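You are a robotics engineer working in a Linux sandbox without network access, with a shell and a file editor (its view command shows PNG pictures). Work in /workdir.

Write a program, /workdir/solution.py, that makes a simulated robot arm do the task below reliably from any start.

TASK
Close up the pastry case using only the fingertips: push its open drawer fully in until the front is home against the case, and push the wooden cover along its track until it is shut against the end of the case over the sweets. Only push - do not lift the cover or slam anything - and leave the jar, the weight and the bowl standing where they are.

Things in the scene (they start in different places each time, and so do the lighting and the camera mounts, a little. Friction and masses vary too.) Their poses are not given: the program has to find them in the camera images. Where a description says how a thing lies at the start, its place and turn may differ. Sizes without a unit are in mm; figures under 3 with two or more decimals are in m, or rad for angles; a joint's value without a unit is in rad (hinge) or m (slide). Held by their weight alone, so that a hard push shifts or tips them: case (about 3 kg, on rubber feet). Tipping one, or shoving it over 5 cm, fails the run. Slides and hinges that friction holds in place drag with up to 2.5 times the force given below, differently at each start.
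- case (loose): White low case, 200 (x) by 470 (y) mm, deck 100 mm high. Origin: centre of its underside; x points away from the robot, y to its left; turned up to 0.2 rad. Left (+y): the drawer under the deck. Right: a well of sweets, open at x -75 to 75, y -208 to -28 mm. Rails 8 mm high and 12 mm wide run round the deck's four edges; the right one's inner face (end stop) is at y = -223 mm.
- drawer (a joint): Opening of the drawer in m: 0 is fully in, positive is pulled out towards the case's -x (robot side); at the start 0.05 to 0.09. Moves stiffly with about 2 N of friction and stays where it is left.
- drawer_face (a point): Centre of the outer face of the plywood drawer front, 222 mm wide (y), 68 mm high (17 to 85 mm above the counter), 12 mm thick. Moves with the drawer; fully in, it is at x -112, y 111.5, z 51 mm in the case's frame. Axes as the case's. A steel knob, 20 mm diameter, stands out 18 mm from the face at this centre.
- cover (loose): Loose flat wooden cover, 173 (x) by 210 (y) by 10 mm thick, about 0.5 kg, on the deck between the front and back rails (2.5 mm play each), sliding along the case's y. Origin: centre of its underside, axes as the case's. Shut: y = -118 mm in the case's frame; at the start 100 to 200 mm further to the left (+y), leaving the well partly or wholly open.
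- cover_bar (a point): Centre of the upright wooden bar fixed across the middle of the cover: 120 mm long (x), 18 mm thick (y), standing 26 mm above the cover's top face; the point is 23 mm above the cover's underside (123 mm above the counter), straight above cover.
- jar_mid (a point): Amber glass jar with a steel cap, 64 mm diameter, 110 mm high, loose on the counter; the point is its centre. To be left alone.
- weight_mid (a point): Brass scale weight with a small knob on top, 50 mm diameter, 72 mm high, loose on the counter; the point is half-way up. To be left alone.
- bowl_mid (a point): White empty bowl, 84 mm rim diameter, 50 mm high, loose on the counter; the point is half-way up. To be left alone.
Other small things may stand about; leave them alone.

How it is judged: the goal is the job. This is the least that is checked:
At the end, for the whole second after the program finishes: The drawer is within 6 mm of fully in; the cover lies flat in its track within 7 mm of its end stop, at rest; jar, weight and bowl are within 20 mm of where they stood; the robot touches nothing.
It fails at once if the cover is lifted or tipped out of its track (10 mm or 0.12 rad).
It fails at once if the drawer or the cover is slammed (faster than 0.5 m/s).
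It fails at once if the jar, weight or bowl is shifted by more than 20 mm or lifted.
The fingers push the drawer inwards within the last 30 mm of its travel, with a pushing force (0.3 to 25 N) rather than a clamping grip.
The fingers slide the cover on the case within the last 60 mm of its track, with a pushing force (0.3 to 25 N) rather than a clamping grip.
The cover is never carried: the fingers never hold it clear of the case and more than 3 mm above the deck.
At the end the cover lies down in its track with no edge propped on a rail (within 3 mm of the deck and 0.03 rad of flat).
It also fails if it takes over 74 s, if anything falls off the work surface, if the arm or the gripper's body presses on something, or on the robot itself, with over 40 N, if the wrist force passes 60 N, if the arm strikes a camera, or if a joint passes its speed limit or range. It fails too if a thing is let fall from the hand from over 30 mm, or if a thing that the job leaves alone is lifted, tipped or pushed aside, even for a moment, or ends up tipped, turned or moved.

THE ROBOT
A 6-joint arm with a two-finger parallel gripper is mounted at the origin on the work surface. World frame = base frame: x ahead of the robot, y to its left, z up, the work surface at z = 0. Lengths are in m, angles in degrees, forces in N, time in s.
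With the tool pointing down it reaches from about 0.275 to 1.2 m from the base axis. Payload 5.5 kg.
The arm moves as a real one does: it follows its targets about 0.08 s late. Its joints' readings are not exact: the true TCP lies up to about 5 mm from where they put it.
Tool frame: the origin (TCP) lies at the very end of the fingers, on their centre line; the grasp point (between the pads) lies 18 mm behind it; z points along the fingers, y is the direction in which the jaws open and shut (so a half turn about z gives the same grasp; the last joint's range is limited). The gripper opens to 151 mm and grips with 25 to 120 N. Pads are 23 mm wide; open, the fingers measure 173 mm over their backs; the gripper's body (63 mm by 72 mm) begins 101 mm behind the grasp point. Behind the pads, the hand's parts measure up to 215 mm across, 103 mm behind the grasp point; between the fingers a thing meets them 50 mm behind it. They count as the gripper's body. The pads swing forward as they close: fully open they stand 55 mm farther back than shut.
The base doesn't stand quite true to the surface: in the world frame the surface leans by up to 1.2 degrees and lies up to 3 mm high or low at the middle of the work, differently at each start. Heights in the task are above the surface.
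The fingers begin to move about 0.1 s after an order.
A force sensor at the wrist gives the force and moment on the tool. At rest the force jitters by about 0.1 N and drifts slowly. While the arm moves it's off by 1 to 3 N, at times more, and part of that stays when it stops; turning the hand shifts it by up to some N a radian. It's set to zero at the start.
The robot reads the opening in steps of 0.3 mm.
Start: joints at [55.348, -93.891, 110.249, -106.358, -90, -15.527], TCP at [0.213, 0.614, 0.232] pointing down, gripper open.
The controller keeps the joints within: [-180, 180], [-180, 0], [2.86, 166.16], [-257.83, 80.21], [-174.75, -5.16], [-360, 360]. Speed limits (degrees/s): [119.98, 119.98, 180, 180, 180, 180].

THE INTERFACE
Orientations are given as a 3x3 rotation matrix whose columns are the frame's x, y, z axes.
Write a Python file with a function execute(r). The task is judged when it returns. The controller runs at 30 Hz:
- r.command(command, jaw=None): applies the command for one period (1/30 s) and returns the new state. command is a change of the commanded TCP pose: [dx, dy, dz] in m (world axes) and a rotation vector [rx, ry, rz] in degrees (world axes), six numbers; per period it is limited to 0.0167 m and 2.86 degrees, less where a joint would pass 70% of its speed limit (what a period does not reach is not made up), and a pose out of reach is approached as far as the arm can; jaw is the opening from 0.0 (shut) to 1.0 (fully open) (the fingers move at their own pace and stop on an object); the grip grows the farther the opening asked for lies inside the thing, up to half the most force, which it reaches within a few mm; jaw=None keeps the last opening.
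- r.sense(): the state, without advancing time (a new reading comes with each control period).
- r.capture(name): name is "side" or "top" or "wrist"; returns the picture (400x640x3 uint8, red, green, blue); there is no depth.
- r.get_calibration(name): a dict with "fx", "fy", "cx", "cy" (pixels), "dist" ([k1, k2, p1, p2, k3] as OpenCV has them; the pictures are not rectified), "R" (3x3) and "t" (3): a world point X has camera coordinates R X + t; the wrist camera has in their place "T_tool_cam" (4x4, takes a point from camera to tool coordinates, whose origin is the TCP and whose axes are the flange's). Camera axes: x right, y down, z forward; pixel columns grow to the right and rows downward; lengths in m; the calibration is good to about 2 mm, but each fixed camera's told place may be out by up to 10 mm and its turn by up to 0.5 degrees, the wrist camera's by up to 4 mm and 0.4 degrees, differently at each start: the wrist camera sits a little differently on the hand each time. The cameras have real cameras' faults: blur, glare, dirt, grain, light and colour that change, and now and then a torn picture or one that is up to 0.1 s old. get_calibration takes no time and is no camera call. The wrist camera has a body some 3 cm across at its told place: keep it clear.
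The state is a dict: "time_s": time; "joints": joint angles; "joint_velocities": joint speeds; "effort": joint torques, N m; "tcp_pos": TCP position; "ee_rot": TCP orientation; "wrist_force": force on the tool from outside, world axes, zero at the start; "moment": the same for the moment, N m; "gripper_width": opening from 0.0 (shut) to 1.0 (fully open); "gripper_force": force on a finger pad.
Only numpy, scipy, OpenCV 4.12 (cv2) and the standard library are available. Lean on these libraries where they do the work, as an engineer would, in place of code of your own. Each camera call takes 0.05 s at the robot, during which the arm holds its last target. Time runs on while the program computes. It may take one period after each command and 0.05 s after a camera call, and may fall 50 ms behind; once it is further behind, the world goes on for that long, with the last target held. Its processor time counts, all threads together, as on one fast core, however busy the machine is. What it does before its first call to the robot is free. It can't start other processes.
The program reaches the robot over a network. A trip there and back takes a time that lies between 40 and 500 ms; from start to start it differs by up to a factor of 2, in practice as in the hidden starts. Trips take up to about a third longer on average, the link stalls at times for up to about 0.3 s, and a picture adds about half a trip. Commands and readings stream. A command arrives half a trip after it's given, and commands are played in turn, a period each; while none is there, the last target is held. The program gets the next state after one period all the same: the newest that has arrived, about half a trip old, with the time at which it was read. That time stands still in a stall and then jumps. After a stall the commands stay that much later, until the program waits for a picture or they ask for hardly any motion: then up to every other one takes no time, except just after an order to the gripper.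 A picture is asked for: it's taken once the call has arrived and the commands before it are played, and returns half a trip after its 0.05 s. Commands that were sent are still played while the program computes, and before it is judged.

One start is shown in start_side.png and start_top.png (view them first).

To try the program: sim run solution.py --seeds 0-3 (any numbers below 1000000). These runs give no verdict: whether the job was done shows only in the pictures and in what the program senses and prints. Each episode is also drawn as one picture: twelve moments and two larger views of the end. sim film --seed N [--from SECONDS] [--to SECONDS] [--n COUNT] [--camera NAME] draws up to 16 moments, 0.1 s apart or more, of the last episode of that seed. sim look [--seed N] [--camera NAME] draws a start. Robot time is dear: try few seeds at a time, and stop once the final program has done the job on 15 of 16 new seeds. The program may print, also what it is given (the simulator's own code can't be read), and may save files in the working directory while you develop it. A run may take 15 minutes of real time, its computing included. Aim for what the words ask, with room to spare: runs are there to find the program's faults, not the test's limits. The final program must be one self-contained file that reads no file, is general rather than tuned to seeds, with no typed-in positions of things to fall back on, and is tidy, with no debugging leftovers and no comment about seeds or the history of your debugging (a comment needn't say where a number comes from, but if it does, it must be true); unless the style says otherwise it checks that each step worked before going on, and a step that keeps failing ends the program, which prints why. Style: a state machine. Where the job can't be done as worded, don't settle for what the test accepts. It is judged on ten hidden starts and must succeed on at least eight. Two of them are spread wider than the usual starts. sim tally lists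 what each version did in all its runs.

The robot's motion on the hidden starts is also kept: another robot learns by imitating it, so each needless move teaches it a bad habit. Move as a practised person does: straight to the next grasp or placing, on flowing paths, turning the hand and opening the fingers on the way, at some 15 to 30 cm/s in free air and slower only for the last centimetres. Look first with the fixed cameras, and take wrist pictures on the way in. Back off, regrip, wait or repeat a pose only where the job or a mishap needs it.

View /workdir/start_side.png

View /workdir/start_top.png

```bash
cd /workdir; ls -la; sim --help; sim run --help; sim look --help; sim film --help; nproc; python3 -V
```

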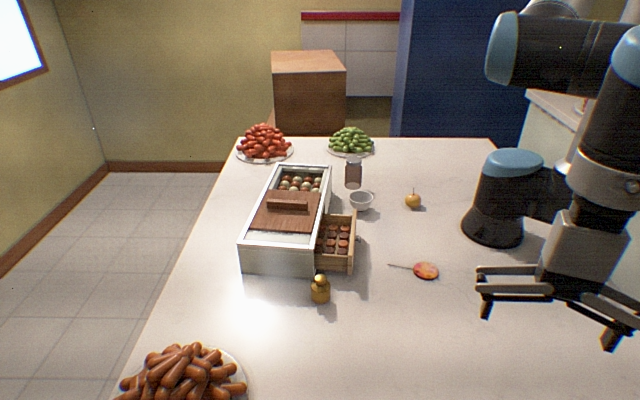

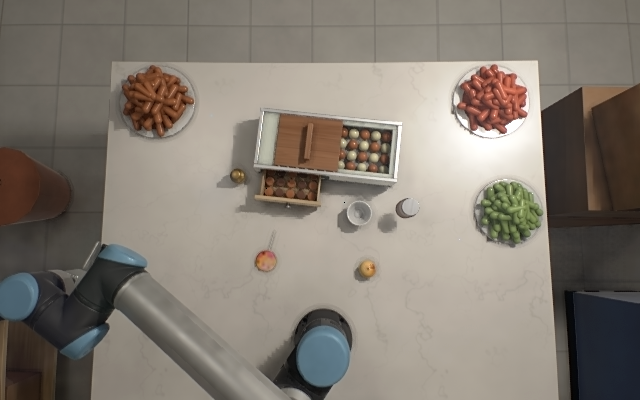

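```text
total 648
drwxr-xr-x  3 agent agent   4096 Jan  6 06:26 .
drwxr-xr-x 23 root  root    4096 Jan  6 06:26 ..
drwxr-xr-x  2 agent agent   4096 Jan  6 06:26 pics
-rw-r--r--  1 agent agent 391993 Jan  1  1970 start_side.png
-rw-r--r--  1 agent agent 255719 Jan  1  1970 start_top.png
usage: sim [-h] {run,look,film,tally} ...

positional arguments:
  {run,look,film,tally}

options:
  -h, --help            show this help message and exit
usage: sim run [-h] [--seeds SEEDS] [--film] program

positional arguments:
  program

options:
  -h, --help     show this help message and exit
  --seeds SEEDS
  --film
usage: sim look [-h] [--seed SEED] [--camera CAMERA]

options:
  -h, --help       show this help message and exit
  --seed SEED
  --camera CAMERA
usage: sim film [-h] [--seed SEED] [--from START] [--to STOP] [--n N]
                [--camera CAMERA]

options:
  -h, --help       show this help message and exit
  --seed SEED
  --from START
  --to STOP
  --n N
  --camera CAMERA
4
Python 3.13.15
```

```bash
cd /workdir; mkdir -p d; for s in 0 1 2 3 4 5 6 7 8 9 10 11; do sim look --seed $s --camera top; done; sim look --seed 0 --camera wrist; sim look --seed 0; ls -la pics; python3 -c "import cv2,scipy,matplotlib;print(1)"
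```

```text
picture: /workdir/pics/look_1.png
picture: /workdir/pics/look_2.png
picture: /workdir/pics/look_3.png
picture: /workdir/pics/look_4.png
picture: /workdir/pics/look_5.png
picture: /workdir/pics/look_6.png
picture: /workdir/pics/look_7.png
picture: /workdir/pics/look_8.png
picture: /workdir/pics/look_9.png
picture: /workdir/pics/look_10.png
picture: /workdir/pics/look_11.png
picture: /workdir/pics/look_12.png
picture: /workdir/pics/look_13.png
picture: /workdir/pics/look_14.png
total 4508
drwxr-xr-x 2 agent agent   4096 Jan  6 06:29 .
drwxr-xr-x 4 agent agent   4096 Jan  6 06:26 ..
-rw-r--r-- 1 agent agent 261398 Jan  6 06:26 look_1.png
-rw-r--r-- 1 agent agent 519596 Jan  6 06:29 look_10.png
-rw-r--r-- 1 agent agent 343088 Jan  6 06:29 look_11.png
-rw-r--r-- 1 agent agent 262931 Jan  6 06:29 look_12.png
-rw-r--r-- 1 agent agent 277795 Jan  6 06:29 look_13.png
-rw-r--r-- 1 agent agent 282840 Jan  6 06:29 look_14.png
-rw-r--r-- 1 agent agent 279651 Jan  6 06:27 look_2.png
-rw-r--r-- 1 agent agent 463930 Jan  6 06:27 look_3.png
-rw-r--r-- 1 agent agent 323616 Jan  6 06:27 look_4.png
-rw-r--r-- 1 agent agent 271967 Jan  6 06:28 look_5.png
-rw-r--r-- 1 agent agent 261406 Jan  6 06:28 look_6.png
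-rw-r--r-- 1 agent agent 486082 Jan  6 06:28 look_7.png
-rw-r--r-- 1 agent agent 254833 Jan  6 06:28 look_8.png
-rw-r--r-- 1 agent agent 290000 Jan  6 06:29 look_9.png
Traceback (most recent call last):
  File "<string>", line 1, in <module>
    import cv2,scipy,matplotlib;print(1)
    ^^^^^^^^^^^^^^^^^^^^^^^^^^^
ModuleNotFoundError: No module named 'matplotlib'
```

```bash
cd /workdir; cat > mont.py <<'E'
import cv2,sys,numpy as np
out=sys.argv[1];n=int(sys.argv[2]);ims=[cv2.imread(f) for f in sys.argv[3:]]
while len(ims)%n: ims.append(ims[0]*0)
cv2.imwrite(out,np.vstack([np.hstack(ims[i:i+n]) for i in range(0,len(ims),n)]))
E
python3 mont.py m.png 3 pics/look_{1..12}.png
```

View /workdir/m.png

View /workdir/pics/look_13.png

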